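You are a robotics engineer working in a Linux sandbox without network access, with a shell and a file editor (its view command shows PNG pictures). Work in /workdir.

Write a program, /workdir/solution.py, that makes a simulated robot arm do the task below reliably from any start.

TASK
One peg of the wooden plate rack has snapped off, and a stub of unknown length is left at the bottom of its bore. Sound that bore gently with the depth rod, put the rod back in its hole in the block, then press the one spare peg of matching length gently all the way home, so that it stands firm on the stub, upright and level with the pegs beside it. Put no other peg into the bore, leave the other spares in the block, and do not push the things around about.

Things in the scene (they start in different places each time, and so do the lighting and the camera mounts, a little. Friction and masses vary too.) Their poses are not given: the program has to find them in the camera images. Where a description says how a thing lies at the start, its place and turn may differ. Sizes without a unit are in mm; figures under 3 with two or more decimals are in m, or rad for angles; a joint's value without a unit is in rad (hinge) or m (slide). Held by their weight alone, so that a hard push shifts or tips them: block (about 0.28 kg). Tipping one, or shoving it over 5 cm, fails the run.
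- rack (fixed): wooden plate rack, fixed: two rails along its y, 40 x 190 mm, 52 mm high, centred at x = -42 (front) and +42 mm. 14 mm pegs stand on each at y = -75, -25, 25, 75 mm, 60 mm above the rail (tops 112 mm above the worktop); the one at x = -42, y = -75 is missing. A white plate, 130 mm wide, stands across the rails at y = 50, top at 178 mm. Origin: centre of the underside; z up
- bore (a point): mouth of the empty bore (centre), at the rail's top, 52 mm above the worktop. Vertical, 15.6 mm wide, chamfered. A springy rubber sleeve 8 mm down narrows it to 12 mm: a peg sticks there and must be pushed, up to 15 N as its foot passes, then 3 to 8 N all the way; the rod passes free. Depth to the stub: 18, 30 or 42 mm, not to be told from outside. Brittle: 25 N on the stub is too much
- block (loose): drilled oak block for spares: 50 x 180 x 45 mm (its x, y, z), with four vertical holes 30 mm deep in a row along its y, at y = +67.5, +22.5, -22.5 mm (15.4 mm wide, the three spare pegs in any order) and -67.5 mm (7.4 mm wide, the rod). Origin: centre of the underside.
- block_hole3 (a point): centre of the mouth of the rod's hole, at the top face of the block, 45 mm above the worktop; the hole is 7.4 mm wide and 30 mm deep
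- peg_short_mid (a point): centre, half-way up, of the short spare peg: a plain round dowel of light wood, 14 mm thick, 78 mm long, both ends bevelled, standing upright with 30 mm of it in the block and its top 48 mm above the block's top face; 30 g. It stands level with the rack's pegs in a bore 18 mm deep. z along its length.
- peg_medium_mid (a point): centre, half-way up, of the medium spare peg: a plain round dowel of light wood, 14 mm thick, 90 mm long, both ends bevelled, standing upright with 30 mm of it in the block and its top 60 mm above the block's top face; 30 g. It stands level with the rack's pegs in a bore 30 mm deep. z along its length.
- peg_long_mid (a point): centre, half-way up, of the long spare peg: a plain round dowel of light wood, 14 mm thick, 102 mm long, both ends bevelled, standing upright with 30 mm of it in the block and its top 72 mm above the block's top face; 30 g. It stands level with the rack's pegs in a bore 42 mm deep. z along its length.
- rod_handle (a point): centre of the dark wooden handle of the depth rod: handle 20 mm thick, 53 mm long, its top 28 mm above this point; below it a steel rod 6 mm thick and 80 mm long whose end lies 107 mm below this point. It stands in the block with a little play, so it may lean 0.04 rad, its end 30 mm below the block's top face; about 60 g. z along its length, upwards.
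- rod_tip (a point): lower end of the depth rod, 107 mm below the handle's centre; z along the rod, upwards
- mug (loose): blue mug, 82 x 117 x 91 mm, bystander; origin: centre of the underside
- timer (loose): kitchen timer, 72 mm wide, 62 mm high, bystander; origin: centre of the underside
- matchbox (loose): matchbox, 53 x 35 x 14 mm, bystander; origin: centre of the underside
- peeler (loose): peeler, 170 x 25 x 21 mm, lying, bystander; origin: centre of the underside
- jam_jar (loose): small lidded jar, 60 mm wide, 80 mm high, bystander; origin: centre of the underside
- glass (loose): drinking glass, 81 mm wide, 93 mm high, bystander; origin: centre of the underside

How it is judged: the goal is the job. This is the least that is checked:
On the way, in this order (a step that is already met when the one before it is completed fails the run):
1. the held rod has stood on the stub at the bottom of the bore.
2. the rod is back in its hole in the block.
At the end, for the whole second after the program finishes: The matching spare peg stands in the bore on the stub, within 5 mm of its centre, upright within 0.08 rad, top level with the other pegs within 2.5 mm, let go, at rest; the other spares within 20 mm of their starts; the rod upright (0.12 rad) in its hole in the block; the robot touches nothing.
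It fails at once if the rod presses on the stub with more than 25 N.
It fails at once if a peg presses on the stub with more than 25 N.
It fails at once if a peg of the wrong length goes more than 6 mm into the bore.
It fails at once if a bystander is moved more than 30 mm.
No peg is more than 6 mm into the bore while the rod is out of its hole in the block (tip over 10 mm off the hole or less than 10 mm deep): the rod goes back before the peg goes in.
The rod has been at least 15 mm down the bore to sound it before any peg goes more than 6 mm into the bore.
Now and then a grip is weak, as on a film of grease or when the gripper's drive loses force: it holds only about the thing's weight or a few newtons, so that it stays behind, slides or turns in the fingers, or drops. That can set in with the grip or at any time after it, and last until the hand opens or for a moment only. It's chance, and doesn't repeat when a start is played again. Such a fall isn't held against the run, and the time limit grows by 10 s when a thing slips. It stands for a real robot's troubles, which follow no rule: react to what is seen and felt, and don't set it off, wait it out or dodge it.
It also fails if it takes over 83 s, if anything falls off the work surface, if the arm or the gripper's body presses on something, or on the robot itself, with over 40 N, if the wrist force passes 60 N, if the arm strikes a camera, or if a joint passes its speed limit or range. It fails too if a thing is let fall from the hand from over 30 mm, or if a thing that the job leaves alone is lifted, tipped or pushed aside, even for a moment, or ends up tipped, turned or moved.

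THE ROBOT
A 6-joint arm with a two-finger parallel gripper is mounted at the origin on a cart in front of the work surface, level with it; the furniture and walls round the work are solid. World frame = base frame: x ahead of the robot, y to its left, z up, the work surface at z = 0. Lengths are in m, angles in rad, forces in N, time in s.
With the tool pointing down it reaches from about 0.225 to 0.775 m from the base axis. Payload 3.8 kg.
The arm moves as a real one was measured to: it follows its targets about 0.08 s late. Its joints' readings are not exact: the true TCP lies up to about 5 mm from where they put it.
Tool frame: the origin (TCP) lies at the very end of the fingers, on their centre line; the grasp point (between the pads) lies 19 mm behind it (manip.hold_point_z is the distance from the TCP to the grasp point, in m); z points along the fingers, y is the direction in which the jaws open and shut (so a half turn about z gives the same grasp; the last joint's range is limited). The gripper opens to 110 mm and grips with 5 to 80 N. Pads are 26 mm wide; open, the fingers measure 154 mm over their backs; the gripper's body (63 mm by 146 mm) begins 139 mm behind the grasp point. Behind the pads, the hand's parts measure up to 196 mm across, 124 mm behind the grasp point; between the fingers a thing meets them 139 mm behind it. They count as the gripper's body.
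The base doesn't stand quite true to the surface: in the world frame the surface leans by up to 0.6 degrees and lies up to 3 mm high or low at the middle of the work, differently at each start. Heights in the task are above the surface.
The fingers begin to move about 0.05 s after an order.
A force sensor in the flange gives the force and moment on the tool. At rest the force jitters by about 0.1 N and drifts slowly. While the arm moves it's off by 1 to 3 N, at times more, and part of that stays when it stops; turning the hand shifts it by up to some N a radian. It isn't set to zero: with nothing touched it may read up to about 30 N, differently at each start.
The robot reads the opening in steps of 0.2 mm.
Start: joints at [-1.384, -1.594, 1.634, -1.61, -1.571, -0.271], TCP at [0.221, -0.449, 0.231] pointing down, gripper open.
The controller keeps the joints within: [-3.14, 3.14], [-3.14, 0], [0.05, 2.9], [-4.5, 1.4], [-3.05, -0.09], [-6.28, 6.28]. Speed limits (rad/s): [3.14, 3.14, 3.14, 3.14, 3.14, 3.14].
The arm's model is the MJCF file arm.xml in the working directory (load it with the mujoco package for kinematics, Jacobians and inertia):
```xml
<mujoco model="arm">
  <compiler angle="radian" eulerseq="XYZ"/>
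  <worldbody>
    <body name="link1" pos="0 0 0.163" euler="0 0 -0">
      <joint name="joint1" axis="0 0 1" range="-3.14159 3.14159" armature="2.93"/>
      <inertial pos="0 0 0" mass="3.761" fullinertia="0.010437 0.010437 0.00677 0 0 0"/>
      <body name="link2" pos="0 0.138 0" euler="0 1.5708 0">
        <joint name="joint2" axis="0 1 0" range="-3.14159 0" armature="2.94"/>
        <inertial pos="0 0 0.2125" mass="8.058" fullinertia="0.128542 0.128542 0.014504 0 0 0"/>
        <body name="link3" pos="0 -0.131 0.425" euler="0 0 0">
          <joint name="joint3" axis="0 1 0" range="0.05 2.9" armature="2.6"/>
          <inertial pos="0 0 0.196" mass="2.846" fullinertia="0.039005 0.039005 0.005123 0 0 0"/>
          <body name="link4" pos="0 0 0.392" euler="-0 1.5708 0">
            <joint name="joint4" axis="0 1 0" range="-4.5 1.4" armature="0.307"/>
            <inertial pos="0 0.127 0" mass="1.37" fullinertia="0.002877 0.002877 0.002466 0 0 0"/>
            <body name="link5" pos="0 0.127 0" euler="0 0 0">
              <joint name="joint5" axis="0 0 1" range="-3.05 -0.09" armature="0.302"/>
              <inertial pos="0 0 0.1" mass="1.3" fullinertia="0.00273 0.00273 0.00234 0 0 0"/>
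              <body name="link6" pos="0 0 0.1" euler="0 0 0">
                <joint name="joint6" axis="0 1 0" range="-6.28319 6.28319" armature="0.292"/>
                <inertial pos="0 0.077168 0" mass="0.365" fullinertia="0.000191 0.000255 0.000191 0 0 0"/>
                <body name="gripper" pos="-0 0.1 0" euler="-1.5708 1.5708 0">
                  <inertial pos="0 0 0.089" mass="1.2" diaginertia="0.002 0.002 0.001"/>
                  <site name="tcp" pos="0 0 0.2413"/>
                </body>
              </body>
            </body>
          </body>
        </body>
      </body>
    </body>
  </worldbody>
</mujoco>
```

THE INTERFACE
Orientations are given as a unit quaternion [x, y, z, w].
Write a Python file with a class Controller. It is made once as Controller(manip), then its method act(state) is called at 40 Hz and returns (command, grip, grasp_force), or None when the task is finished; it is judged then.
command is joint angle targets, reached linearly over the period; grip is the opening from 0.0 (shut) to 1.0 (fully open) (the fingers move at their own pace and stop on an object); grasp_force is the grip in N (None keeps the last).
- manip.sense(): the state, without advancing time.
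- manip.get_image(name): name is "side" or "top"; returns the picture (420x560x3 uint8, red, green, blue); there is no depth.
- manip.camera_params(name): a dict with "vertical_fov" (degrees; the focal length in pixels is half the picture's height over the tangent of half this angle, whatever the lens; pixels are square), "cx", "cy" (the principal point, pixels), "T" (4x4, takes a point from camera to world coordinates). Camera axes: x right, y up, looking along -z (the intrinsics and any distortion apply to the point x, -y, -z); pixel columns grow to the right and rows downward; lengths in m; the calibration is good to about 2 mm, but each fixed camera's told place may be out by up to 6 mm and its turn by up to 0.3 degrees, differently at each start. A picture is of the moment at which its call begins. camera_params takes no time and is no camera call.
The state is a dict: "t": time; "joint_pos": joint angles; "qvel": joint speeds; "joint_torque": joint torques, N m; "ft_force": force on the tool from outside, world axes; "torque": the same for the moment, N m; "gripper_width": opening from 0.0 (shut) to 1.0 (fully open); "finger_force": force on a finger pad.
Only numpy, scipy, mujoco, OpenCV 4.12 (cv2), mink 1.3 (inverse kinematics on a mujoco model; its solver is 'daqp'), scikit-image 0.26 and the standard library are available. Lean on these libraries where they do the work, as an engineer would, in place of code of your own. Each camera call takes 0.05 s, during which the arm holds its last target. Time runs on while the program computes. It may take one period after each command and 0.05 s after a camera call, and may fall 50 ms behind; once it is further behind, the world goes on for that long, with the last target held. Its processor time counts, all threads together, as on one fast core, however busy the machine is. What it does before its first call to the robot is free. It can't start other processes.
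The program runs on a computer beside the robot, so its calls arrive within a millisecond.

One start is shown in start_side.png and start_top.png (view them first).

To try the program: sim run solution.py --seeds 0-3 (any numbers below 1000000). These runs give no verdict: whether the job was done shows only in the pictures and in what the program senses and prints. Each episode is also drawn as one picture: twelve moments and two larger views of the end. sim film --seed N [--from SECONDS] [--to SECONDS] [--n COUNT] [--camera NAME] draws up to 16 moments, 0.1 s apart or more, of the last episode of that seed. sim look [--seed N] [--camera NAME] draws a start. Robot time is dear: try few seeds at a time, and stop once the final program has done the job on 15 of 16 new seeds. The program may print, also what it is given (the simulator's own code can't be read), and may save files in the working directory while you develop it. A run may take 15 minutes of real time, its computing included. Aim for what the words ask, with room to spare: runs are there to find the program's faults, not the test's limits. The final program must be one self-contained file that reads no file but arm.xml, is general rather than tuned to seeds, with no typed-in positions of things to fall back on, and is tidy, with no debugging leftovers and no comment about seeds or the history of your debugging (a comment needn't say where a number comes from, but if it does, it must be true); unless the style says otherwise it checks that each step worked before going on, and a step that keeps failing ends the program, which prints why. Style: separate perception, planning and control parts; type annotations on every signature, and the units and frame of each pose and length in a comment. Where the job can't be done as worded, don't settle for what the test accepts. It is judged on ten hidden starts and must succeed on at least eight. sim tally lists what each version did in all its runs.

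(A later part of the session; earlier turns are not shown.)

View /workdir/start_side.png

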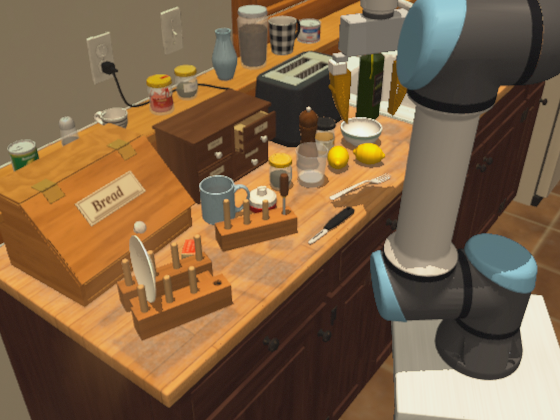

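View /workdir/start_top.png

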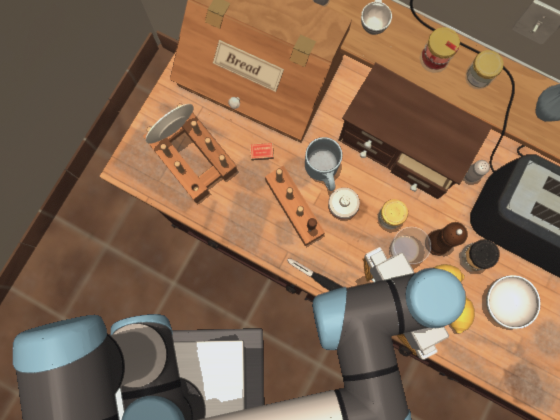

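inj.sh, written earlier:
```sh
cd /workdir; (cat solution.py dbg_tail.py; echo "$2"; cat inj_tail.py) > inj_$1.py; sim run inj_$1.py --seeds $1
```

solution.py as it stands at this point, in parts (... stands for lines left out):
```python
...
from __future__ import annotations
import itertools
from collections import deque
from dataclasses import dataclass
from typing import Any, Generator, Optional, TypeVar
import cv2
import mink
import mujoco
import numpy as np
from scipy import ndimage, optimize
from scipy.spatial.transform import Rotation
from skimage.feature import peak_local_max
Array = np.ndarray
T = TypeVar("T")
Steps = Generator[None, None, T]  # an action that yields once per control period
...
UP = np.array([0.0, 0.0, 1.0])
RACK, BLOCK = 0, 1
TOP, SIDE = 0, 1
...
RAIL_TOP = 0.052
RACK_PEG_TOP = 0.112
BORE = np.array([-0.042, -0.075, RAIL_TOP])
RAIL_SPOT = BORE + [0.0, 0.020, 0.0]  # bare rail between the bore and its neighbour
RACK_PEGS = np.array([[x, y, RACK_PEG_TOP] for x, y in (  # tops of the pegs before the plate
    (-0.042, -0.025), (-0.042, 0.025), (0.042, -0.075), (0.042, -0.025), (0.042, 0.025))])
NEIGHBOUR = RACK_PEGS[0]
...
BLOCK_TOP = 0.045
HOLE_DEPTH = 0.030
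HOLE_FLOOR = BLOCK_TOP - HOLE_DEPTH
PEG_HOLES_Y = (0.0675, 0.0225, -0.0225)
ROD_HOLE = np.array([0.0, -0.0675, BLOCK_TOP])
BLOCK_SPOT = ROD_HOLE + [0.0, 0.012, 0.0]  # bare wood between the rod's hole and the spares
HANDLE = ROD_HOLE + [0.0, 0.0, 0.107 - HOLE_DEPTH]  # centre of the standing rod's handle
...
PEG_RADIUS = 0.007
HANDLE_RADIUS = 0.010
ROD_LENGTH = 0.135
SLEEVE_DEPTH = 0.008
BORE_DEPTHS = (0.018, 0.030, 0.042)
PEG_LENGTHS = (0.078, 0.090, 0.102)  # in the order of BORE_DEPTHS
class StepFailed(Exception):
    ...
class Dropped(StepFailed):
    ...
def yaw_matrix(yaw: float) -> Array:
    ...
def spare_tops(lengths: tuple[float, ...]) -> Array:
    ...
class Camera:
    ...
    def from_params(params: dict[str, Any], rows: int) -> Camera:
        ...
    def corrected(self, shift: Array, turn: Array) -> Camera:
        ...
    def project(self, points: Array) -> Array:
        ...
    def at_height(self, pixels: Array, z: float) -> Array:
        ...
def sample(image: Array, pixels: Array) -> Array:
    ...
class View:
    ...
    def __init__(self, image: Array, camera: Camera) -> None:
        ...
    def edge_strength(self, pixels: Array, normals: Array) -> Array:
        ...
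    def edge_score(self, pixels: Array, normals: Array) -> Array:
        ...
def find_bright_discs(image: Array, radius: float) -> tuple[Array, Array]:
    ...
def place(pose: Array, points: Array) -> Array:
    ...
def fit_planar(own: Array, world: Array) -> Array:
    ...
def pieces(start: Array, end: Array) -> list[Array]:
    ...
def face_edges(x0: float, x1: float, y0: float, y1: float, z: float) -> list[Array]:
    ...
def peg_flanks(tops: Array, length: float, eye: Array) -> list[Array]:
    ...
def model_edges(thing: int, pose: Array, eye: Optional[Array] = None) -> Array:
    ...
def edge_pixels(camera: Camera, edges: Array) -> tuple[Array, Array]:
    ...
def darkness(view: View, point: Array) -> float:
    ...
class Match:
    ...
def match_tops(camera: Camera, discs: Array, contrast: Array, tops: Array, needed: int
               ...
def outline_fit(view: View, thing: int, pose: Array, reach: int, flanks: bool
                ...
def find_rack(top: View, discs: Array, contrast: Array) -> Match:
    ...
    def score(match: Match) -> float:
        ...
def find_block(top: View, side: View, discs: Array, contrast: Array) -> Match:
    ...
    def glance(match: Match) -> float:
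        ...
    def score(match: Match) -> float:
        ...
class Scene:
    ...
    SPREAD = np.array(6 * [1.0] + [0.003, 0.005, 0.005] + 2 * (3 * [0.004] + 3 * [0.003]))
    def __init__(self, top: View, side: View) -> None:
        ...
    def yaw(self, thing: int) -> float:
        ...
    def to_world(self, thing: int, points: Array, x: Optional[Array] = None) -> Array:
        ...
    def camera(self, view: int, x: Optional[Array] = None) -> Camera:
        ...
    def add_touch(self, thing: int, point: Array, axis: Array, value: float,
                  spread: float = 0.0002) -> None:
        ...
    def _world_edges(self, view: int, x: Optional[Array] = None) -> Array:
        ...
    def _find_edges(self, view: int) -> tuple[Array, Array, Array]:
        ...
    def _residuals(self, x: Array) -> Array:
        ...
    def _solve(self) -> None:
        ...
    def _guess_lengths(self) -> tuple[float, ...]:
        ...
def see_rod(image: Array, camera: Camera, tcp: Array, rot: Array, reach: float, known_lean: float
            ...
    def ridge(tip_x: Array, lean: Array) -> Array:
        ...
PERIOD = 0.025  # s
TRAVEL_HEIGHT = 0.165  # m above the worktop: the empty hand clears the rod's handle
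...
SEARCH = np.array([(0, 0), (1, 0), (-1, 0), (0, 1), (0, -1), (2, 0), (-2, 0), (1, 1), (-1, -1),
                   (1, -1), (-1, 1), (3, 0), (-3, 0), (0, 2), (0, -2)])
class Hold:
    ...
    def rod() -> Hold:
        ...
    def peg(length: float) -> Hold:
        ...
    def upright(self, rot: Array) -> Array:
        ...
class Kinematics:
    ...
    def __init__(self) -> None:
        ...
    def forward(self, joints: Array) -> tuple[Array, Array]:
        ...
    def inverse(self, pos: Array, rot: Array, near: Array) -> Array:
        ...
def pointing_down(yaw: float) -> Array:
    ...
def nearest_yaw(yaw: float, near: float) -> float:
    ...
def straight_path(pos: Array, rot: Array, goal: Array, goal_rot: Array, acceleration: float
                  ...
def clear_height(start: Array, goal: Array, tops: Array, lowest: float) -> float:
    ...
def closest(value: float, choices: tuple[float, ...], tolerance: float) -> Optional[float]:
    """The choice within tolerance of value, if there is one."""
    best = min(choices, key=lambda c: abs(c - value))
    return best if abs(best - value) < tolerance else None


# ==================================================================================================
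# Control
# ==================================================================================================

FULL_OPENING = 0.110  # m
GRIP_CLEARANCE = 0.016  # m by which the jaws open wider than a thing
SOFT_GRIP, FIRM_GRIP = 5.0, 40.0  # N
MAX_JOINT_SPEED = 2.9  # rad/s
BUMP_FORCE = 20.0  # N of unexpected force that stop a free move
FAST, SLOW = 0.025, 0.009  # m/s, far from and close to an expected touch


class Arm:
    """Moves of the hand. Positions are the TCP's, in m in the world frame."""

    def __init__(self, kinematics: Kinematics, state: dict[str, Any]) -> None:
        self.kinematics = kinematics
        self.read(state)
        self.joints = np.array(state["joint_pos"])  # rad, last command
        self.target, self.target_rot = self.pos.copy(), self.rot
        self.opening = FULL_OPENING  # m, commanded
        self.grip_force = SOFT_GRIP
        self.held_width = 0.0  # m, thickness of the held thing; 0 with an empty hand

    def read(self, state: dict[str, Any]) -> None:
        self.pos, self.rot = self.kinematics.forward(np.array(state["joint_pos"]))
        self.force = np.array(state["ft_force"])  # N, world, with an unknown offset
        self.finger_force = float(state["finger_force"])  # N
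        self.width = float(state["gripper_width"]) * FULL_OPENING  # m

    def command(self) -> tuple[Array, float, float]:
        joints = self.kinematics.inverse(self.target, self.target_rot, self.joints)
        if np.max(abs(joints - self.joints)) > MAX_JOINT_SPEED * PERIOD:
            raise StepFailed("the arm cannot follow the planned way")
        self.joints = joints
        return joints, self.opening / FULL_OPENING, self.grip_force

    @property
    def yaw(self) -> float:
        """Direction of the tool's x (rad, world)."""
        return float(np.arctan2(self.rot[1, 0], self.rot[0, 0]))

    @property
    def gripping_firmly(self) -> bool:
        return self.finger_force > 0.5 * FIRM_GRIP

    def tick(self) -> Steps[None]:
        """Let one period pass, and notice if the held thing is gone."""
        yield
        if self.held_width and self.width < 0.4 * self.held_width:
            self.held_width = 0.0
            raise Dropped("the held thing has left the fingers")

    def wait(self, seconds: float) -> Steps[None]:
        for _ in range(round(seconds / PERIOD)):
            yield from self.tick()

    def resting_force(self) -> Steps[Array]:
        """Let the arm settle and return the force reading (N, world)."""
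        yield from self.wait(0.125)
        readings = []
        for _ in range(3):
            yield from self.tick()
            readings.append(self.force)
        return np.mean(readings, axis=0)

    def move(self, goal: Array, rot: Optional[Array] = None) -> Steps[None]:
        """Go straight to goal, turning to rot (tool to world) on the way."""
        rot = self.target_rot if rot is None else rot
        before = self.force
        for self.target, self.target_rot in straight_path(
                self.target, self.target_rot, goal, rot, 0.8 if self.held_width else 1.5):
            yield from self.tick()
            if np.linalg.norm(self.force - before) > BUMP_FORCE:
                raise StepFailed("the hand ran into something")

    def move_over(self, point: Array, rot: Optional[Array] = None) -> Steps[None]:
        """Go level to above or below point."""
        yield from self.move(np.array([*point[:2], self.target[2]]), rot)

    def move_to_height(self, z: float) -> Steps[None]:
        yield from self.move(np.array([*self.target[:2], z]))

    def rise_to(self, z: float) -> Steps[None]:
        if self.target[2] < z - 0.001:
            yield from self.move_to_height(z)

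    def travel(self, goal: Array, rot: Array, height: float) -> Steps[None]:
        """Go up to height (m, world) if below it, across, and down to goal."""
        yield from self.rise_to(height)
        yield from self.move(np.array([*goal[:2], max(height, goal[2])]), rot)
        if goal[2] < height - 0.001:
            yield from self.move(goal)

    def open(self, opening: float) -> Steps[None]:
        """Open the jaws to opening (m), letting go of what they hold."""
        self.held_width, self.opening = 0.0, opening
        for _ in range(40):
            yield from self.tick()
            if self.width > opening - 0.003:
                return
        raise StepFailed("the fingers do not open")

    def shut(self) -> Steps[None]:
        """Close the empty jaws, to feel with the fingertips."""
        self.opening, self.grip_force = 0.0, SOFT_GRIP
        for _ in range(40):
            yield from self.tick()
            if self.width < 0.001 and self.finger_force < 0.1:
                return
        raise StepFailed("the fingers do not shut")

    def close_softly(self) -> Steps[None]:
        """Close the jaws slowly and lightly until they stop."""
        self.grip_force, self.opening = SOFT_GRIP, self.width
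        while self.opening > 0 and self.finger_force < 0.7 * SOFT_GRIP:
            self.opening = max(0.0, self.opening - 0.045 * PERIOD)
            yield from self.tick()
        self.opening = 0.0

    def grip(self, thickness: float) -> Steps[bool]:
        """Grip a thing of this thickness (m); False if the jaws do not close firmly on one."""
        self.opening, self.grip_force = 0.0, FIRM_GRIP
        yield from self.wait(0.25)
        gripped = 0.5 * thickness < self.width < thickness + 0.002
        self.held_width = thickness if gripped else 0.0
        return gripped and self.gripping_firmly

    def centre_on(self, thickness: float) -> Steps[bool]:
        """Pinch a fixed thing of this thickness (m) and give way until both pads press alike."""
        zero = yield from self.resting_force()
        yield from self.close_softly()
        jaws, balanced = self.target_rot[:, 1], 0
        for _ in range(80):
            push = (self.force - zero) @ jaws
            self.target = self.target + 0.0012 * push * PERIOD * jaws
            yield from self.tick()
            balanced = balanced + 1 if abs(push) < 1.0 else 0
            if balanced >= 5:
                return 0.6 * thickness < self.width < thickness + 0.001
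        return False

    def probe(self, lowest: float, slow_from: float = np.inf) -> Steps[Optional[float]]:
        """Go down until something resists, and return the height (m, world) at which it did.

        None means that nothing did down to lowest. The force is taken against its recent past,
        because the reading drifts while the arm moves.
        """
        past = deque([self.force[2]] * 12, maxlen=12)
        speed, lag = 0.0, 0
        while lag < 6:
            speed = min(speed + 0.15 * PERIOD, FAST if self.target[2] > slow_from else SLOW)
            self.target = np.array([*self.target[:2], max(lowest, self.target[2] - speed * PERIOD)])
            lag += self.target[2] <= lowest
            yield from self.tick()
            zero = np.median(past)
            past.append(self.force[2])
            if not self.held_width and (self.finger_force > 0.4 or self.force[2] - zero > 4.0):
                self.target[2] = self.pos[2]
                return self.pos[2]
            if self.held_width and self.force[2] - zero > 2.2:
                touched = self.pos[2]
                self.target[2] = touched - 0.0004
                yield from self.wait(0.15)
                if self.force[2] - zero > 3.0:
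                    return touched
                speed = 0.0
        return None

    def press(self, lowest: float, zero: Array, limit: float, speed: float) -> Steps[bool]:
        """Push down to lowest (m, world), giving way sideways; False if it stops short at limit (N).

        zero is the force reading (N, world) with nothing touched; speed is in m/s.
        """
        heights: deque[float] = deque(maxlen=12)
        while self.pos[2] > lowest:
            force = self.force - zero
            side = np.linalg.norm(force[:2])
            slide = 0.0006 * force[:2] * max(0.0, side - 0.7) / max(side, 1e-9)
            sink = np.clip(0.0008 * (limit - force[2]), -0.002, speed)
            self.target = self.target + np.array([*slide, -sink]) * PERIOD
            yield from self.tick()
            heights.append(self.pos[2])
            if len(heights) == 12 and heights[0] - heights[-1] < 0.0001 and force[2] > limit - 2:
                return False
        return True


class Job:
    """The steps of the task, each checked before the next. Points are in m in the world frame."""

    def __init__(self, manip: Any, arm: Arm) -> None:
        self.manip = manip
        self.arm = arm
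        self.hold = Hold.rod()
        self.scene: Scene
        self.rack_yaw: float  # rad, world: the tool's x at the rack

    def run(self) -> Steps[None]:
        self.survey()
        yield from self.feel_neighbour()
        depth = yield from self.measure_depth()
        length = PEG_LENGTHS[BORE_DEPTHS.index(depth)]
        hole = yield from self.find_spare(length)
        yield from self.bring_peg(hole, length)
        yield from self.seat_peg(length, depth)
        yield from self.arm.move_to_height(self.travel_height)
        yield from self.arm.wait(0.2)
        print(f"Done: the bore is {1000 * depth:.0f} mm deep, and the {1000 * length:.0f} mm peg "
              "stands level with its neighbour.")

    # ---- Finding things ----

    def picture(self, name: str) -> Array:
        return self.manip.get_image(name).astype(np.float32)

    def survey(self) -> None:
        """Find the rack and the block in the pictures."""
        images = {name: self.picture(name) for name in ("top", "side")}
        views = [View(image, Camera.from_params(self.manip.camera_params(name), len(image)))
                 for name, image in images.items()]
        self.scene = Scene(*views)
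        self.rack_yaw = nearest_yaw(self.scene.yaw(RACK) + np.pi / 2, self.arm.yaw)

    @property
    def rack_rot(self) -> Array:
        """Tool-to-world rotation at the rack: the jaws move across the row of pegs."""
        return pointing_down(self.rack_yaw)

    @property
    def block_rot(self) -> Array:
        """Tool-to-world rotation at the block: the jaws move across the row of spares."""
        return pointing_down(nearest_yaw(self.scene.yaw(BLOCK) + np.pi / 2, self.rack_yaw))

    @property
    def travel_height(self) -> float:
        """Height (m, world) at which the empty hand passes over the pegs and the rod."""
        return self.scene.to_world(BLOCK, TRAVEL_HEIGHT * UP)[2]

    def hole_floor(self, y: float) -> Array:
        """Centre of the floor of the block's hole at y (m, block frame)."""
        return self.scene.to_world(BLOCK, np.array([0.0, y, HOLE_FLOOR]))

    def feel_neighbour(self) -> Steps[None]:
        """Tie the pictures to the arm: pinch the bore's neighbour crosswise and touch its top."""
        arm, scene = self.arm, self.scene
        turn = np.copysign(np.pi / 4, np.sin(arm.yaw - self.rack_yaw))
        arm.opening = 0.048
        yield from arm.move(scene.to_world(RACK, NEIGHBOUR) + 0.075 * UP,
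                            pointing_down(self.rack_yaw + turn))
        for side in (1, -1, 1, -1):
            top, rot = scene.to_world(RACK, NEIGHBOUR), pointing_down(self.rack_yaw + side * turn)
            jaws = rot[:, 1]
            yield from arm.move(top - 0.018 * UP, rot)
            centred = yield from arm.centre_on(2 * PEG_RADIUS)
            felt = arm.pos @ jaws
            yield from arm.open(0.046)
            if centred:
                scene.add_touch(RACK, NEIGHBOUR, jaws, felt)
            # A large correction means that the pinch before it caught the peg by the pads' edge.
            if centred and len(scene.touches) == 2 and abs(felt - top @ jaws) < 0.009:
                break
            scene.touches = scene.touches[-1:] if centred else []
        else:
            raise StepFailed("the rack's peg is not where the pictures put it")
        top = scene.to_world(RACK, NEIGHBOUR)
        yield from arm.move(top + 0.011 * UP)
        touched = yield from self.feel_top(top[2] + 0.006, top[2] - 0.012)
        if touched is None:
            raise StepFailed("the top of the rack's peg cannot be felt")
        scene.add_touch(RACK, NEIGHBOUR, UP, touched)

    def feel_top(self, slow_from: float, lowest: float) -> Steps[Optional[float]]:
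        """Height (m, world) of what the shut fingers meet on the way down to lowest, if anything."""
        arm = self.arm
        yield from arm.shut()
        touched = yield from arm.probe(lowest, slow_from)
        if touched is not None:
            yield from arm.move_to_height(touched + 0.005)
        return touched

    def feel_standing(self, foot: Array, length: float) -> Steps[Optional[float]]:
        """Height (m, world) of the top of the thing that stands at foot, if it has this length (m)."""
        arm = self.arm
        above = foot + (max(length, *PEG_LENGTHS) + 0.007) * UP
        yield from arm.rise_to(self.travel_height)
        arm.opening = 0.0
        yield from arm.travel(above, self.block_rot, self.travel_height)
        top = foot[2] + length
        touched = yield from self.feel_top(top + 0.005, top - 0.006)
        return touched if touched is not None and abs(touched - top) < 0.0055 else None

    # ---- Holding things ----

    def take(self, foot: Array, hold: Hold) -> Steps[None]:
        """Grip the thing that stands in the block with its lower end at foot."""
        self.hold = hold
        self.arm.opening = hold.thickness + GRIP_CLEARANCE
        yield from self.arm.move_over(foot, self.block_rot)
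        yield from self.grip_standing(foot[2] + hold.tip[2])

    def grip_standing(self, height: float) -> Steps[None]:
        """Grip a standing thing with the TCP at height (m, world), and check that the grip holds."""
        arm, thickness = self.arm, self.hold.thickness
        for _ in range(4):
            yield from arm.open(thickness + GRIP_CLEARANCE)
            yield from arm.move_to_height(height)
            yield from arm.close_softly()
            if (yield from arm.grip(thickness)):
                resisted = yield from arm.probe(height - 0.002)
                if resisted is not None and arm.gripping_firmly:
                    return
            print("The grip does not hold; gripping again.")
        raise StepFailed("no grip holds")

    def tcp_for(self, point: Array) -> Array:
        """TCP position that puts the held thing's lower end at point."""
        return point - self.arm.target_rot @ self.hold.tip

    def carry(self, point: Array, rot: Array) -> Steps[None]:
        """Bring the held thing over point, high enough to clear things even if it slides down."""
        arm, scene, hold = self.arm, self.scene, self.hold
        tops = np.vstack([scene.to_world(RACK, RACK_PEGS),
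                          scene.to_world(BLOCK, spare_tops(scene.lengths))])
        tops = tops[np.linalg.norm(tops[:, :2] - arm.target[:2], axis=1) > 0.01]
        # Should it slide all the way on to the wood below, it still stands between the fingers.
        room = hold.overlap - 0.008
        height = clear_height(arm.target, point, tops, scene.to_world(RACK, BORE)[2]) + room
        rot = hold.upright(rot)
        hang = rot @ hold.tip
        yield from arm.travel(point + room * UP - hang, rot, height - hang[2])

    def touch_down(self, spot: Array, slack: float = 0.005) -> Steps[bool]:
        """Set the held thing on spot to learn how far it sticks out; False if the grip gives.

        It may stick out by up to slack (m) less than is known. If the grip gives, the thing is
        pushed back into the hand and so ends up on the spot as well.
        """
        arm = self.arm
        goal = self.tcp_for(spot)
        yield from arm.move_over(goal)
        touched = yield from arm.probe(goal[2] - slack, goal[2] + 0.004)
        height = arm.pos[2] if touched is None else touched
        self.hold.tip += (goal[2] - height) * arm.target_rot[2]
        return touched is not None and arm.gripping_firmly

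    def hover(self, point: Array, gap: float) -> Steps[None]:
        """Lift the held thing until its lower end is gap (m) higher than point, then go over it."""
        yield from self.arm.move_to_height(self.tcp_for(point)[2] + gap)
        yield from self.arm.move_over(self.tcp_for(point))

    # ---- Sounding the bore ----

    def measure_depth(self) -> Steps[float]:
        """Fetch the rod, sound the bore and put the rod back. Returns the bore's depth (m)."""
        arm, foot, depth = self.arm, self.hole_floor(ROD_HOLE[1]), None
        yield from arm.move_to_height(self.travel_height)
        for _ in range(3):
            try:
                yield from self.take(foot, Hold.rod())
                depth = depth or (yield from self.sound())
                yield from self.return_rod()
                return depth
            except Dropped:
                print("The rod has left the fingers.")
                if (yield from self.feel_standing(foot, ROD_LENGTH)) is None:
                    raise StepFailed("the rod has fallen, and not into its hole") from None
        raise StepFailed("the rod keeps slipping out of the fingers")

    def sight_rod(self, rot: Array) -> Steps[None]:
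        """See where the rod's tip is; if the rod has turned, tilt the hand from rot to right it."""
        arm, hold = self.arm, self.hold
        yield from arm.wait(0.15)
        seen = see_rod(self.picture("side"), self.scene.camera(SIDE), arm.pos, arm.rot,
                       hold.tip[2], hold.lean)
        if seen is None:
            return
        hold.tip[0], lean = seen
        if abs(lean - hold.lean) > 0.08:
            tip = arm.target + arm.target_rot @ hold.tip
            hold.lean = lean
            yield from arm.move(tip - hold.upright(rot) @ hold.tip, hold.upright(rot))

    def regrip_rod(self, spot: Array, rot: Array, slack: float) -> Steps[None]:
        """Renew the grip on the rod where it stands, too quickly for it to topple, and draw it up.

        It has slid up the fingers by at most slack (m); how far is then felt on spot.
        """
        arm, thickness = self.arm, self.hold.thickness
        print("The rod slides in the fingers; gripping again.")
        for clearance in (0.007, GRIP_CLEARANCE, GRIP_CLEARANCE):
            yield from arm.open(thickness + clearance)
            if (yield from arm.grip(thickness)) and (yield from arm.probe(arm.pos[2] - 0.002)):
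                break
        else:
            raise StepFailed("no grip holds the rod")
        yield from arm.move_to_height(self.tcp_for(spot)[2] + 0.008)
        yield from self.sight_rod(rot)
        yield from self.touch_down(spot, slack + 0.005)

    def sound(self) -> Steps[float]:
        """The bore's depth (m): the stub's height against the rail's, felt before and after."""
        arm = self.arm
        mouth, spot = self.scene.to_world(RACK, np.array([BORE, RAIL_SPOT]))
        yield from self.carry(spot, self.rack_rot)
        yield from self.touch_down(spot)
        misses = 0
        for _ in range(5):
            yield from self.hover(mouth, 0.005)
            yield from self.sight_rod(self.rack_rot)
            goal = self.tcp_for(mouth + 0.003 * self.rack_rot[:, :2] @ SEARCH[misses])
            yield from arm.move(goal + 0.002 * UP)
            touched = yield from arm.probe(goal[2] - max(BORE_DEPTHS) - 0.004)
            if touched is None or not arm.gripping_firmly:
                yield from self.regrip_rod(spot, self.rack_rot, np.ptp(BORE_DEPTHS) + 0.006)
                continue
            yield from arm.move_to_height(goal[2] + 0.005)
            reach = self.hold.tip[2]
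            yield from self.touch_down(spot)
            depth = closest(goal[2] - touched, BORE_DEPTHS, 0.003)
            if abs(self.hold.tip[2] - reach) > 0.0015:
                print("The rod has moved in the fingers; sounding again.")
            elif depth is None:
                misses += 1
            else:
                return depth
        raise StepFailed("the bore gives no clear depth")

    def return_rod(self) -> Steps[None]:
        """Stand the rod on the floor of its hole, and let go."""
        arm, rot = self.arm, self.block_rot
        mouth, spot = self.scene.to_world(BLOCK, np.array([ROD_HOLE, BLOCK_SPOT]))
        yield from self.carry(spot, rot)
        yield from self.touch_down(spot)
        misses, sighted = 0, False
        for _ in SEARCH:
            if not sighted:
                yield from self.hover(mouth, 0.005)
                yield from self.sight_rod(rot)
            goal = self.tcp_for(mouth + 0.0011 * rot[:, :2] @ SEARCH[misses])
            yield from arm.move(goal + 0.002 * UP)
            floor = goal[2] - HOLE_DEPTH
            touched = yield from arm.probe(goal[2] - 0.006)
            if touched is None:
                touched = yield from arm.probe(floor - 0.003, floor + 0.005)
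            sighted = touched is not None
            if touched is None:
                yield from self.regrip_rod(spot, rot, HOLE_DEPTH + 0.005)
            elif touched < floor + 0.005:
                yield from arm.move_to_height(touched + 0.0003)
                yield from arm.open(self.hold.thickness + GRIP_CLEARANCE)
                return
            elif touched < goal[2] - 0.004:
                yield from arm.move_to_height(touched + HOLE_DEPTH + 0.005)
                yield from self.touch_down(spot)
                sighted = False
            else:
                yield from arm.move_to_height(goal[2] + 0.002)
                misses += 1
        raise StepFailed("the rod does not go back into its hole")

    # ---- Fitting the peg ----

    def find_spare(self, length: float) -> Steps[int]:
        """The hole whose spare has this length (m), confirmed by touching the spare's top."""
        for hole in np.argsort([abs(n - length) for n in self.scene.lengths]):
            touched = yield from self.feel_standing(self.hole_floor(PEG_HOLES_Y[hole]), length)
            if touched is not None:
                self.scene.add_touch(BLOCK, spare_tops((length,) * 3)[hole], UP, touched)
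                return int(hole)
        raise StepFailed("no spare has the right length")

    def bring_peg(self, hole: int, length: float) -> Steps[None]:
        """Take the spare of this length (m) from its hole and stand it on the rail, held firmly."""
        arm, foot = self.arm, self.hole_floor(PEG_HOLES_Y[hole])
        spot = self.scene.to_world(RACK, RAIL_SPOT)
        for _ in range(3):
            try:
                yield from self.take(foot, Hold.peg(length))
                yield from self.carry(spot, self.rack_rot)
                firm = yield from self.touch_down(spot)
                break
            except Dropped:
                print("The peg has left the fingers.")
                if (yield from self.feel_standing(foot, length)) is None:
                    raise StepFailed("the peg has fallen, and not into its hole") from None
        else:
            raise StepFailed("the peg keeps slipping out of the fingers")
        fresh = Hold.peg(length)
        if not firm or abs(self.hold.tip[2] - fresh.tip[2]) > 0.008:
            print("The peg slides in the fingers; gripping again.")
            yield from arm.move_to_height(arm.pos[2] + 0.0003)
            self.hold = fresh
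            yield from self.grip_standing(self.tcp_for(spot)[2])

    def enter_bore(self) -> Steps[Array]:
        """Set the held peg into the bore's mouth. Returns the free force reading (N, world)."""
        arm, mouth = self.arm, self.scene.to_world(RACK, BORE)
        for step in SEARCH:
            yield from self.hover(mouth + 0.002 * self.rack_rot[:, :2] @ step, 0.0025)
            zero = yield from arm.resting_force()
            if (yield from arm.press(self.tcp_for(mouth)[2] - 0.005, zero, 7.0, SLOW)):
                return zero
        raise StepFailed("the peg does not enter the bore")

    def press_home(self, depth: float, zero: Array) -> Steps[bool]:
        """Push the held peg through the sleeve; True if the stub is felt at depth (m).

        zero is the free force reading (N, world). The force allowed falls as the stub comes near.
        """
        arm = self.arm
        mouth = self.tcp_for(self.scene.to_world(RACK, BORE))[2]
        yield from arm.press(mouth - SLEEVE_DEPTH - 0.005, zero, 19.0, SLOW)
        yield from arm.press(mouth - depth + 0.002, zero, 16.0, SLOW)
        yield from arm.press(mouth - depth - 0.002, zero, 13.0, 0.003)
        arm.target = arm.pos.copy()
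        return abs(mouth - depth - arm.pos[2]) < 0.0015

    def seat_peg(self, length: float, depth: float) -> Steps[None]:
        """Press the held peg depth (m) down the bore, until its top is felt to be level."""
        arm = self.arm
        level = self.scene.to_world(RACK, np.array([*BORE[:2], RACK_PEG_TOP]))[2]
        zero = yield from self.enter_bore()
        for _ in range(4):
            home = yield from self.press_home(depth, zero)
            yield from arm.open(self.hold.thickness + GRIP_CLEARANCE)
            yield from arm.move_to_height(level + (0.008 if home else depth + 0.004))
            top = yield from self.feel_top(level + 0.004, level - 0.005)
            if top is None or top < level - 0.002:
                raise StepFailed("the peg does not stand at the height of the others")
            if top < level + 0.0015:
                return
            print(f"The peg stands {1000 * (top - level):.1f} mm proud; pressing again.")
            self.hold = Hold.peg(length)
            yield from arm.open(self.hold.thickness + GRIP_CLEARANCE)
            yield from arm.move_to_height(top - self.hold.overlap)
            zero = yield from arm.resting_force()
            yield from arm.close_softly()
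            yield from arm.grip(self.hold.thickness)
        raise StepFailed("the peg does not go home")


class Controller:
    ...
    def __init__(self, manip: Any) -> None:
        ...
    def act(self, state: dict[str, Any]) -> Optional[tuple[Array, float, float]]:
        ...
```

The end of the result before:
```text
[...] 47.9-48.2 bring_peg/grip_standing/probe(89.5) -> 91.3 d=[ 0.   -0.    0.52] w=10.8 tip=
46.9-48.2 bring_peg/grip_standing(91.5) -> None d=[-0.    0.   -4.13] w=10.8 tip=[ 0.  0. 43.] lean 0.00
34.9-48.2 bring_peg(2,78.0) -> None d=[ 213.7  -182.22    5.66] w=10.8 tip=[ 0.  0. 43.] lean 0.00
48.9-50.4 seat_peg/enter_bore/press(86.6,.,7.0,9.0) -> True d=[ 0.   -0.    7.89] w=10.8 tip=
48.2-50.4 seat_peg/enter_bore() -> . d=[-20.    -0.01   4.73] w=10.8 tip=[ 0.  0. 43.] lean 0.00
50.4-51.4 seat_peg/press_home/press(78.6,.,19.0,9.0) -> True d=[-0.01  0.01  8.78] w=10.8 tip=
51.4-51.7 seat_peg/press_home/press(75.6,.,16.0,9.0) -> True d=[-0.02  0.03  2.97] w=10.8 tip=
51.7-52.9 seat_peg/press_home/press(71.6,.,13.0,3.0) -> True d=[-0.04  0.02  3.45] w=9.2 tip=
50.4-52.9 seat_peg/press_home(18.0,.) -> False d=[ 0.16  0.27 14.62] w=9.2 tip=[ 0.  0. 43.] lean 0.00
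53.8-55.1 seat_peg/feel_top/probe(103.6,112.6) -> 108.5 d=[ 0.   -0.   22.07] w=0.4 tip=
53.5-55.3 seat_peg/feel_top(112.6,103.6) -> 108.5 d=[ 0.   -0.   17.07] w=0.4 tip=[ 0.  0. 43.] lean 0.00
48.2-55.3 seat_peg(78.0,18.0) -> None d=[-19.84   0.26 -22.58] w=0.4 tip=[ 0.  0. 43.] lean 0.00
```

```bash
cd /workdir; python - <<'E'
s=open('solution.py').read()
def rep(a,b,n=1):
    global s
    assert s.count(a)==n,(a,s.count(a)); s=s.replace(a,b)
def between(a,b,new):
    global s
    i=s.index(a);j=s.index(b,i) if b else len(s); s=s[:i]+new+s[j:]
between("    def regrip_rod","    # ---- Fitting the peg",'''    def regrip_rod(self, spot: Array, rot: Array) -> Steps[None]:
        """Renew the grip on the standing rod, too quickly for it to topple; lift it above spot."""
        arm, thickness = self.arm, self.hold.thickness
        print("The rod slides in the fingers; gripping again.")
        for clearance in (0.007, 0.011, GRIP_CLEARANCE):
            yield from arm.open(thickness + clearance)
            if (yield from arm.grip(thickness)) and (yield from self.grip_holds()):
                yield from arm.move_to_height(self.tcp_for(spot)[2] + 0.008)
                yield from self.sight_rod(rot)
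                return
        raise StepFailed("no grip holds the rod")

    def gauge_rod(self, spot: Array, rot: Array, slack: float = 0.005) -> Steps[None]:
        """Feel on spot how far the firmly held rod sticks out; slack (m) is as for touch_down."""
        for _ in range(3):
            if (yield from self.touch_down(spot, slack)):
                return
            yield from self.regrip_rod(spot, rot)
            slack = 0.010
        raise StepFailed("the rod keeps sliding in the fingers")

    def sound(self) -> Steps[float]:
        """The bore's depth (m): the stub's height against the rail's, felt before and after."""
        arm, rot = self.arm, self.rack_rot
        mouth, spot = self.scene.to_world(RACK, np.array([BORE, RAIL_SPOT]))
        yield from self.carry(spot, rot)
        yield from self.gauge_rod(spot, rot)
        misses = 0
        for _ in range(5):
            yield from self.hover(mouth, 0.005)
            yield from self.sight_rod(rot)
            goal = self.tcp_for(mouth + 0.003 * rot[:, :2] @ SEARCH[misses])
            yield from arm.move(goal + 0.002 * UP)
            touched = yield from arm.probe(goal[2] - max(BORE_DEPTHS) - 0.004)
            if touched is None or not arm.gripping_firmly:
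                yield from self.regrip_rod(spot, rot)
                yield from self.gauge_rod(spot, rot, np.ptp(BORE_DEPTHS) + 0.012)
                continue
            yield from arm.move_to_height(goal[2] + 0.005)
            reach = self.hold.tip[2]
            yield from self.gauge_rod(spot, rot)
            depth = closest(goal[2] - touched, BORE_DEPTHS, 0.003)
            if abs(self.hold.tip[2] - reach) > 0.0015:
                print("The rod has moved in the fingers; sounding again.")
            elif depth is None:
                misses += 1
            else:
                return depth
        raise StepFailed("the bore gives no clear depth")

    def return_rod(self) -> Steps[None]:
        """Stand the rod on the floor of its hole, and let go."""
        arm, rot = self.arm, self.block_rot
        mouth, spot = self.scene.to_world(BLOCK, np.array([ROD_HOLE, BLOCK_SPOT]))
        yield from self.carry(spot, rot)
        yield from self.gauge_rod(spot, rot)
        for _ in range(3):
            yield from self.hover(mouth, 0.005)
            yield from self.sight_rod(rot)
            floor = self.tcp_for(mouth)[2] - HOLE_DEPTH
            touched = yield from self.seek_hole(mouth, rot)
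            if touched is not None and touched < floor + 0.005:
                yield from arm.move_to_height(touched + 0.0003)
                yield from arm.open(self.hold.thickness + GRIP_CLEARANCE)
                return
            if touched is None:
                yield from self.regrip_rod(spot, rot)
            else:
                yield from arm.move_to_height(touched + HOLE_DEPTH + 0.005)
            yield from self.gauge_rod(spot, rot, HOLE_DEPTH + 0.010)
        raise StepFailed("the rod does not go back into its hole")

    def seek_hole(self, mouth: Array, rot: Array) -> Steps[Optional[float]]:
        """Tap round mouth until the rod sinks in. Returns the TCP's height (m) where it stops."""
        arm = self.arm
        for step in SEARCH:
            goal = self.tcp_for(mouth + 0.0011 * rot[:, :2] @ step)
            yield from arm.move(goal + 0.002 * UP)
            touched = yield from arm.probe(goal[2] - 0.006)
            if touched is None:
                floor = goal[2] - HOLE_DEPTH
                return (yield from arm.probe(floor - 0.003, floor + 0.005))
            if abs(touched - goal[2]) > 0.002:
                return touched
            yield from arm.move_to_height(goal[2] + 0.002)
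        return goal[2]

''')
rep('''            if (yield from arm.grip(thickness)):
                resisted = yield from arm.probe(height - 0.002)
                if resisted is not None and arm.gripping_firmly:
                    return
''','''            if (yield from arm.grip(thickness)) and (yield from self.grip_holds()):
                return
''')
rep('''    def tcp_for(self''','''    def grip_holds(self) -> Steps[bool]:
        """Lean on the gripped, standing thing with a few newtons; False if the fingers slide."""
        resisted = yield from self.arm.probe(self.arm.target[2] - 0.002)
        return resisted is not None and self.arm.gripping_firmly

    def tcp_for(self''')
between("    def bring_peg","    def press_home",'''    def bring_peg(self, hole: int, length: float) -> Steps[None]:
        """Take the spare of this length (m) from its hole and stand it on the rail, held firmly."""
        foot = self.hole_floor(PEG_HOLES_Y[hole])
        for _ in range(3):
            try:
                yield from self.take(foot, Hold.peg(length))
                yield from self.carry(self.scene.to_world(RACK, RAIL_SPOT), self.rack_rot)
                yield from self.gauge_peg(length)
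                return
            except Dropped:
                print("The peg has left the fingers.")
                if (yield from self.feel_standing(foot, length)) is None:
                    raise StepFailed("the peg has fallen, and not into its hole") from None
        raise StepFailed("the peg keeps slipping out of the fingers")

    def gauge_peg(self, length: float) -> Steps[None]:
        """Stand the held peg of this length (m) on the rail, and grip it anew if it has slid."""
        spot, fresh = self.scene.to_world(RACK, RAIL_SPOT), Hold.peg(length)
        firm = yield from self.touch_down(spot)
        if not firm or abs(self.hold.tip[2] - fresh.tip[2]) > 0.008:
            print("The peg slides in the fingers; gripping again.")
            yield from self.arm.move_to_height(self.arm.pos[2] + 0.0003)
            self.hold = fresh
            yield from self.grip_standing(self.tcp_for(spot)[2])

    def enter_bore(self, length: float) -> Steps[Array]:
        """Set the held peg of this length (m) into the bore. Returns the free force (N, world)."""
        arm, mouth = self.arm, self.scene.to_world(RACK, BORE)
        for attempt, step in enumerate([SEARCH[0], *SEARCH]):
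            if attempt == 1:  # a peg that has slid down meets the sleeve as if it were the rail
                yield from arm.move_to_height(arm.pos[2] + SLEEVE_DEPTH + 0.008)
                yield from self.gauge_peg(length)
            yield from self.hover(mouth + 0.002 * self.rack_rot[:, :2] @ step, 0.0025)
            zero = yield from arm.resting_force()
            if (yield from arm.press(self.tcp_for(mouth)[2] - 0.005, zero, 7.0, SLOW)):
                return zero
        raise StepFailed("the peg does not enter the bore")

''')
rep("yield from self.enter_bore()","yield from self.enter_bore(length)")
open('solution.py','w').write(s)
E
cat >> dbg_tail.py <<'E'
_run0=Job.run
def _run1(self):
    yield from _run0(self)
    p,c=find_bright_discs(self.picture('top'),3.3)
    print('spare shift px',[np.linalg.norm(p-q,axis=1).min().round(2) for q in self.scene.discs[1]])
Job.run=_run1
E
sh inj.sh 63 "FAULTS=[('sound/gauge_rod',0.0,0.5,None)]
_g=Job.gauge_peg
def _g2(self,l):
    yield from _g(self,l); self.hold.tip[0]=0.004
Job.gauge_peg=_g2" &
sleep 1; sh inj.sh 64 "FAULTS=[('return_rod/gauge_rod',0.0,0.5,None)]
_gl=Scene._guess_lengths
_fs=Job.find_spare
def _fs2(self,l):
    self.scene.lengths=self.scene.lengths[1:]+self.scene.lengths[:1]
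    return (yield from _fs(self,l))
Job.find_spare=_fs2" &
sleep 1; sh inj.sh 65 "FAULTS=[]
_sr=Job.sound
def _sr2(self):
    arm=self.arm
    # turn the rod in the fingers: tilt the hand under a light grip while the rod stands in its hole
    arm.opening=.024;arm.held_width=0;yield from arm.wait(.2)
    g=arm.target+arm.target_rot[:,2]*-.02;R=arm.target_rot@Rotation.from_rotvec([0,.17,0]).as_matrix()
    yield from arm.move(g+R[:,2]*.02,R);yield from arm.grip(.02)
    yield from arm.move_to_height(arm.target[2]+.04)
    return (yield from _sr(self))
Job.sound=_sr2"; wait; for f in $(ls -t data/r_*.txt | head -3); do echo == $f; tail -n +9 $f | grep -E 'see_rod|touch_down\(|press\(|seek|raised|feel_standing\(|grip\(|sight_rod\(|sound\(' | cut -c1-200; done
```

```text
seed 65: ran (50.03 s, 0.21 s of it while the program computed)
  peaks (forces smoothed over 0.04 s; joint_speed as a share of its limit): {'wrist_N': 11.29, 'joint_speed': 0.69}
  printed:
    key 592_198
    Done: the bore is 18 mm deep, and the 78 mm peg stands level with its neighbour.
    spare shift px [np.float64(19.54), np.float64(0.25), np.float64(0.37)]
seed 65 drawn, picture: /workdir/pics/film_63_65.png
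1 run
seed 64: ran (53.05 s, 0.25 s of it while the program computed)
  peaks (forces smoothed over 0.04 s; joint_speed as a share of its limit): {'wrist_N': 12.65, 'joint_speed': 0.69}
  printed:
    key 573_248
    [inject return_rod/gauge_rod f=0.5 at 25.8]
    The rod slides in the fingers; gripping again.
    Done: the bore is 18 mm deep, and the 78 mm peg stands level with its neighbour.
    spare shift px [np.float64(0.21), np.float64(20.23), np.float64(0.31)]
seed 64 drawn, picture: /workdir/pics/film_62_64.png
1 run
seed 63: ran (59.73 s, 0.26 s of it while the program computed)
  peaks (forces smoothed over 0.04 s; joint_speed as a share of its limit): {'wrist_N': 12.09, 'joint_speed': 0.69}
  printed:
    key 569_188
    [inject sound/gauge_rod f=0.5 at 14.8]
    The rod slides in the fingers; gripping again.
    Done: the bore is 42 mm deep, and the 102 mm peg stands level with its neighbour.
    spare shift px [np.float64(22.86), np.float64(0.01), np.float64(0.01)]
seed 63 drawn, picture: /workdir/pics/film_61_63.png
1 run
== data/r_569_188.txt
14.8-17.4 measure_depth/sound/gauge_rod/touch_down([510.52   9.27  51.27],5.0) -> False d=[-0.    0.   40.05] w=19.6 tip=[-0.   -0.   87.07] lean 0.00
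17.5-17.8 measure_depth/sound/gauge_rod/regrip_rod/grip(20.0) -> True d=[0. 0. 0.] w=17.1 tip=
   see_rod (0.13, -0.014)
18.3-18.4 measure_depth/sound/gauge_rod/regrip_rod/sight_rod(.) -> None d=[0. 0. 0.] w=17.1 tip=[ 0.13 -0.   87.07] lean 0.00
18.4-19.5 measure_depth/sound/gauge_rod/touch_down([510.52   9.27  51.27],10.0) -> True d=[-0.13 -0.    8.57] w=17.1 tip=[ 0.13 -0.   86.9 ] lean 0.00
   see_rod (0.66, 0.001)
20.1-20.2 measure_depth/sound/sight_rod(.) -> None d=[0. 0. 0.] w=17.1 tip=[ 0.66 -0.   86.9 ] lean 0.00
26.2-27.3 measure_depth/sound/gauge_rod/touch_down([510.52   9.27  51.27],5.0) -> True d=[-20.     0.     5.49] w=17.1 tip=[ 0.66 -0.   86.86] lean 0.00
12.8-27.3 measure_depth/sound() -> 42.0 d=[-159.98  163.93  -31.79] w=17.1 tip=[ 0.66 -0.   86.86] lean 0.00
29.3-31.4 measure_depth/return_rod/gauge_rod/touch_down([ 437.08 -198.77   44.45],5.0) -> True d=[ 0.    0.   34.95] w=17.1 tip=[ 0.66 -0.   87.32] lean 0.00
   see_rod (0.82, -0.0)
31.9-32.0 measure_depth/return_rod/sight_rod(.) -> None d=[0. 0. 0.] w=17.1 tip=[ 0.82 -0.   87.32] lean 0.00
32.2-33.3 measure_depth/return_rod/seek_hole/probe(125.8) -> None d=[0. 0. 8.] w=17.1 tip=
33.3-34.8 measure_depth/return_rod/seek_hole/probe(98.8,106.8) -> 102.0 d=[ 0.    0.   24.23] w=17.1 tip=
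32.0-34.8 measure_depth/return_rod/seek_hole([ 425.86 -203.05   44.48],.) -> 102.0 d=[-0.17 -0.   35.23] w=17.1 tip=[ 0.82 -0.   87.32] lean 0.00
35.2-37.7 find_spare/feel_standing([ 551.92 -154.94   14.13],102.0) -> 116.0 d=[-134.1     0.03  -18.72] w=0.4 tip=[ 0.82 -0.   87.32] lean 0.00
38.8-39.0 bring_peg/take/grip_standing/grip(14.0) -> True d=[0. 0. 0.] w=10.8 tip=
42.1-43.8 bring_peg/gauge_peg/touch_down([510.51   9.3   51.25]) -> True d=[ 0.   0.  27.3] w=10.8 tip=[ 0.   0.  67.1] lean 0.00
44.5-45.4 seat_peg/enter_bore/press(113.4,.,7.0,9.0) -> False d=[0.03 0.13 3.15] w=10.8 tip=
45.8-47.4 seat_peg/enter_bore/gauge_peg/touch_down([510.51   9.3   51.25]) -> True d=[-20.03  -0.12  16.28] w=10.8 tip=[ 4.    0.   67.05] lean 0.00
48.1-49.0 seat_peg/enter_bore/press(113.4,.,7.0,9.0) -> False d=[0.04 0.07 3.11] w=10.8 tip=
49.5-51.0 seat_peg/enter_bore/press(113.4,.,7.0,9.0) -> True d=[0.28 0.17 7.78] w=10.8 tip=
51.0-52.0 seat_peg/press_home/press(105.4,.,19.0,9.0) -> True d=[0.61 0.2  8.78] w=10.8 tip=
52.0-55.2 seat_peg/press_home/press(78.4,.,16.0,9.0) -> True d=[ 1.18  0.23 26.97] w=10.8 tip=
55.2-56.0 seat_peg/press_home/press(74.4,.,13.0,3.0) -> False d=[0.18 0.14 1.82] w=10.8 tip=
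== data/r_573_248.txt
15.6-17.8 measure_depth/sound/gauge_rod/touch_down([506.11 -14.08  45.65],5.0) -> True d=[ 0.    0.   36.36] w=16.9 tip=[-0.   -0.   91.04] lean 0.00
   see_rod (1.34, -0.023)
18.4-18.6 measure_depth/sound/sight_rod(.) -> None d=[0. 0. 0.] w=16.9 tip=[ 1.34 -0.   91.04] lean 0.00
21.6-22.8 measure_depth/sound/gauge_rod/touch_down([506.11 -14.08  45.65],5.0) -> True d=[-20.    -0.01   5.51] w=16.9 tip=[ 1.34 -0.   91.01] lean 0.00
12.5-22.8 measure_depth/sound() -> 18.0 d=[-209.82  227.59  -35.04] w=16.9 tip=[ 1.34 -0.   91.01] lean 0.00
25.8-28.3 measure_depth/return_rod/gauge_rod/touch_down([ 376.99 -282.69   39.72],5.0) -> False d=[ 0.  0. 40.] w=19.6 tip=[ 1.34 -0.   86.08] lean 0.00
28.4-28.7 measure_depth/return_rod/gauge_rod/regrip_rod/grip(20.0) -> True d=[0. 0. 0.] w=16.9 tip=
   see_rod (1.51, -0.042)
29.2-29.4 measure_depth/return_rod/gauge_rod/regrip_rod/sight_rod(.) -> None d=[0. 0. 0.] w=16.9 tip=[ 1.51 -0.   86.08] lean 0.00
29.4-30.4 measure_depth/return_rod/gauge_rod/touch_down([ 376.99 -282.69   39.72],10.0) -> True d=[-0.17  0.    8.58] w=16.9 tip=[ 1.51 -0.   85.9 ] lean 0.00
   see_rod (1.52, -0.041)
30.9-31.1 measure_depth/return_rod/sight_rod(.) -> None d=[0. 0. 0.] w=16.9 tip=[ 1.52 -0.   85.9 ] lean 0.00
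31.3-32.5 measure_depth/return_rod/seek_hole/probe(119.7) -> None d=[0. 0. 8.] w=16.9 tip=
32.5-34.1 measure_depth/return_rod/seek_hole/probe(92.7,100.7) -> 95.7 d=[ 0.   0.  24.4] w=16.9 tip=
31.1-34.1 measure_depth/return_rod/seek_hole([ 367.14 -289.55   39.77],.) -> 95.7 d=[-0.02  0.   35.4 ] w=16.9 tip=[ 1.52 -0.   85.9 ] lean 0.00
34.4-36.6 find_spare/feel_standing([ 477.83 -212.49    9.19],78.0) -> None d=[-133.34    0.01  -20.09] w=0.4 tip=[ 1.52 -0.   85.9 ] lean 0.00
36.6-39.8 find_spare/feel_standing([ 440.9  -238.2     9.38],78.0) -> 87.7 d=[45.   -0.   23.32] w=0.4 tip=[ 1.52 -0.   85.9 ] lean 0.00
40.8-41.1 bring_peg/take/grip_standing/grip(14.0) -> True d=[0. 0. 0.] w=10.8 tip=
43.4-45.1 bring_peg/gauge_peg/touch_down([506.16 -14.2   45.66]) -> True d=[-0.    0.   27.51] w=10.8 tip=[-0.   -0.   42.96] lean 0.00
45.9-47.3 seat_peg/enter_bore/press(83.7,.,7.0,9.0) -> True d=[0.   0.   7.93] w=10.8 tip=
47.3-48.2 seat_peg/press_home/press(75.7,.,19.0,9.0) -> True d=[0.1  0.15 8.54] w=10.8 tip=
48.2-48.6 seat_peg/press_home/press(72.7,.,16.0,9.0) -> True d=[0.07 0.07 2.96] w=10.8 tip=
48.6-49.4 seat_peg/press_home/press(68.7,.,13.0,3.0) -> False d=[0.16 0.18 1.81] w=10.8 tip=
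== data/r_592_198.txt
13.4-13.7 measure_depth/grip(20.0) -> True d=[0. 0. 0.] w=16.9 tip=
16.2-18.5 measure_depth/sound/gauge_rod/touch_down([527.44  11.26  46.93],5.0) -> True d=[-0.    0.   37.88] w=16.9 tip=[-0.    0.   89.61] lean 0.00
   see_rod (-18.98, -0.237)
19.1-19.7 measure_depth/sound/sight_rod(.) -> None d=[-20.49  -0.    -6.95] w=16.9 tip=[-18.98   0.    89.61] lean -0.24
23.1-24.3 measure_depth/sound/gauge_rod/touch_down([527.44  11.26  46.93],5.0) -> True d=[-20.9    0.     1.33] w=16.9 tip=[-18.81   0.    88.92] lean -0.24
14.2-24.3 measure_depth/sound() -> 18.0 d=[-226.7   168.63  -49.36] w=16.9 tip=[-18.81   0.    88.92] lean -0.24
27.3-29.4 measure_depth/return_rod/gauge_rod/touch_down([ 379.52 -216.98   40.78],5.0) -> True d=[-8.2   0.   33.99] w=16.9 tip=[-18.91   0.    89.34] lean -0.24
   see_rod (-18.81, -0.238)
29.9-30.0 measure_depth/return_rod/sight_rod(.) -> None d=[0. 0. 0.] w=16.9 tip=[-18.81   0.    89.34] lean -0.24
30.2-31.3 measure_depth/return_rod/seek_hole/probe(126.1) -> None d=[-1.88  0.    7.78] w=16.9 tip=
31.3-32.8 measure_depth/return_rod/seek_hole/probe(99.1,107.1) -> 102.2 d=[-5.69  0.   23.58] w=16.9 tip=
30.0-32.8 measure_depth/return_rod/seek_hole([ 368.33 -221.33   40.83],.) -> 102.2 d=[-8.37 -0.   34.28] w=16.9 tip=[-18.81   0.    89.34] lean -0.24
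33.1-36.6 find_spare/feel_standing([ 494.02 -172.42   10.24],78.0) -> 88.4 d=[-132.2     0.02    9.17] w=0.4 tip=[-18.81   0.    89.34] lean -0.24
37.7-37.9 bring_peg/take/grip_standing/grip(14.0) -> True d=[0. 0. 0.] w=10.8 tip=
40.1-41.9 bring_peg/gauge_peg/touch_down([527.43  11.23  46.95]) -> True d=[-0.    0.   27.68] w=10.8 tip=[ 0.    0.   42.81] lean 0.00
42.6-44.2 seat_peg/enter_bore/press(84.9,.,7.0,9.0) -> True d=[0.02 0.   7.93] w=10.8 tip=
44.2-45.2 seat_peg/press_home/press(76.9,.,19.0,9.0) -> True d=[0.06 0.03 8.53] w=10.8 tip=
45.2-45.5 seat_peg/press_home/press(73.9,.,16.0,9.0) -> True d=[0.03 0.02 3.11] w=10.8 tip=
45.5-46.3 seat_peg/press_home/press(69.9,.,13.0,3.0) -> False d=[0.17 0.13 1.76] w=10.8 tip=
```

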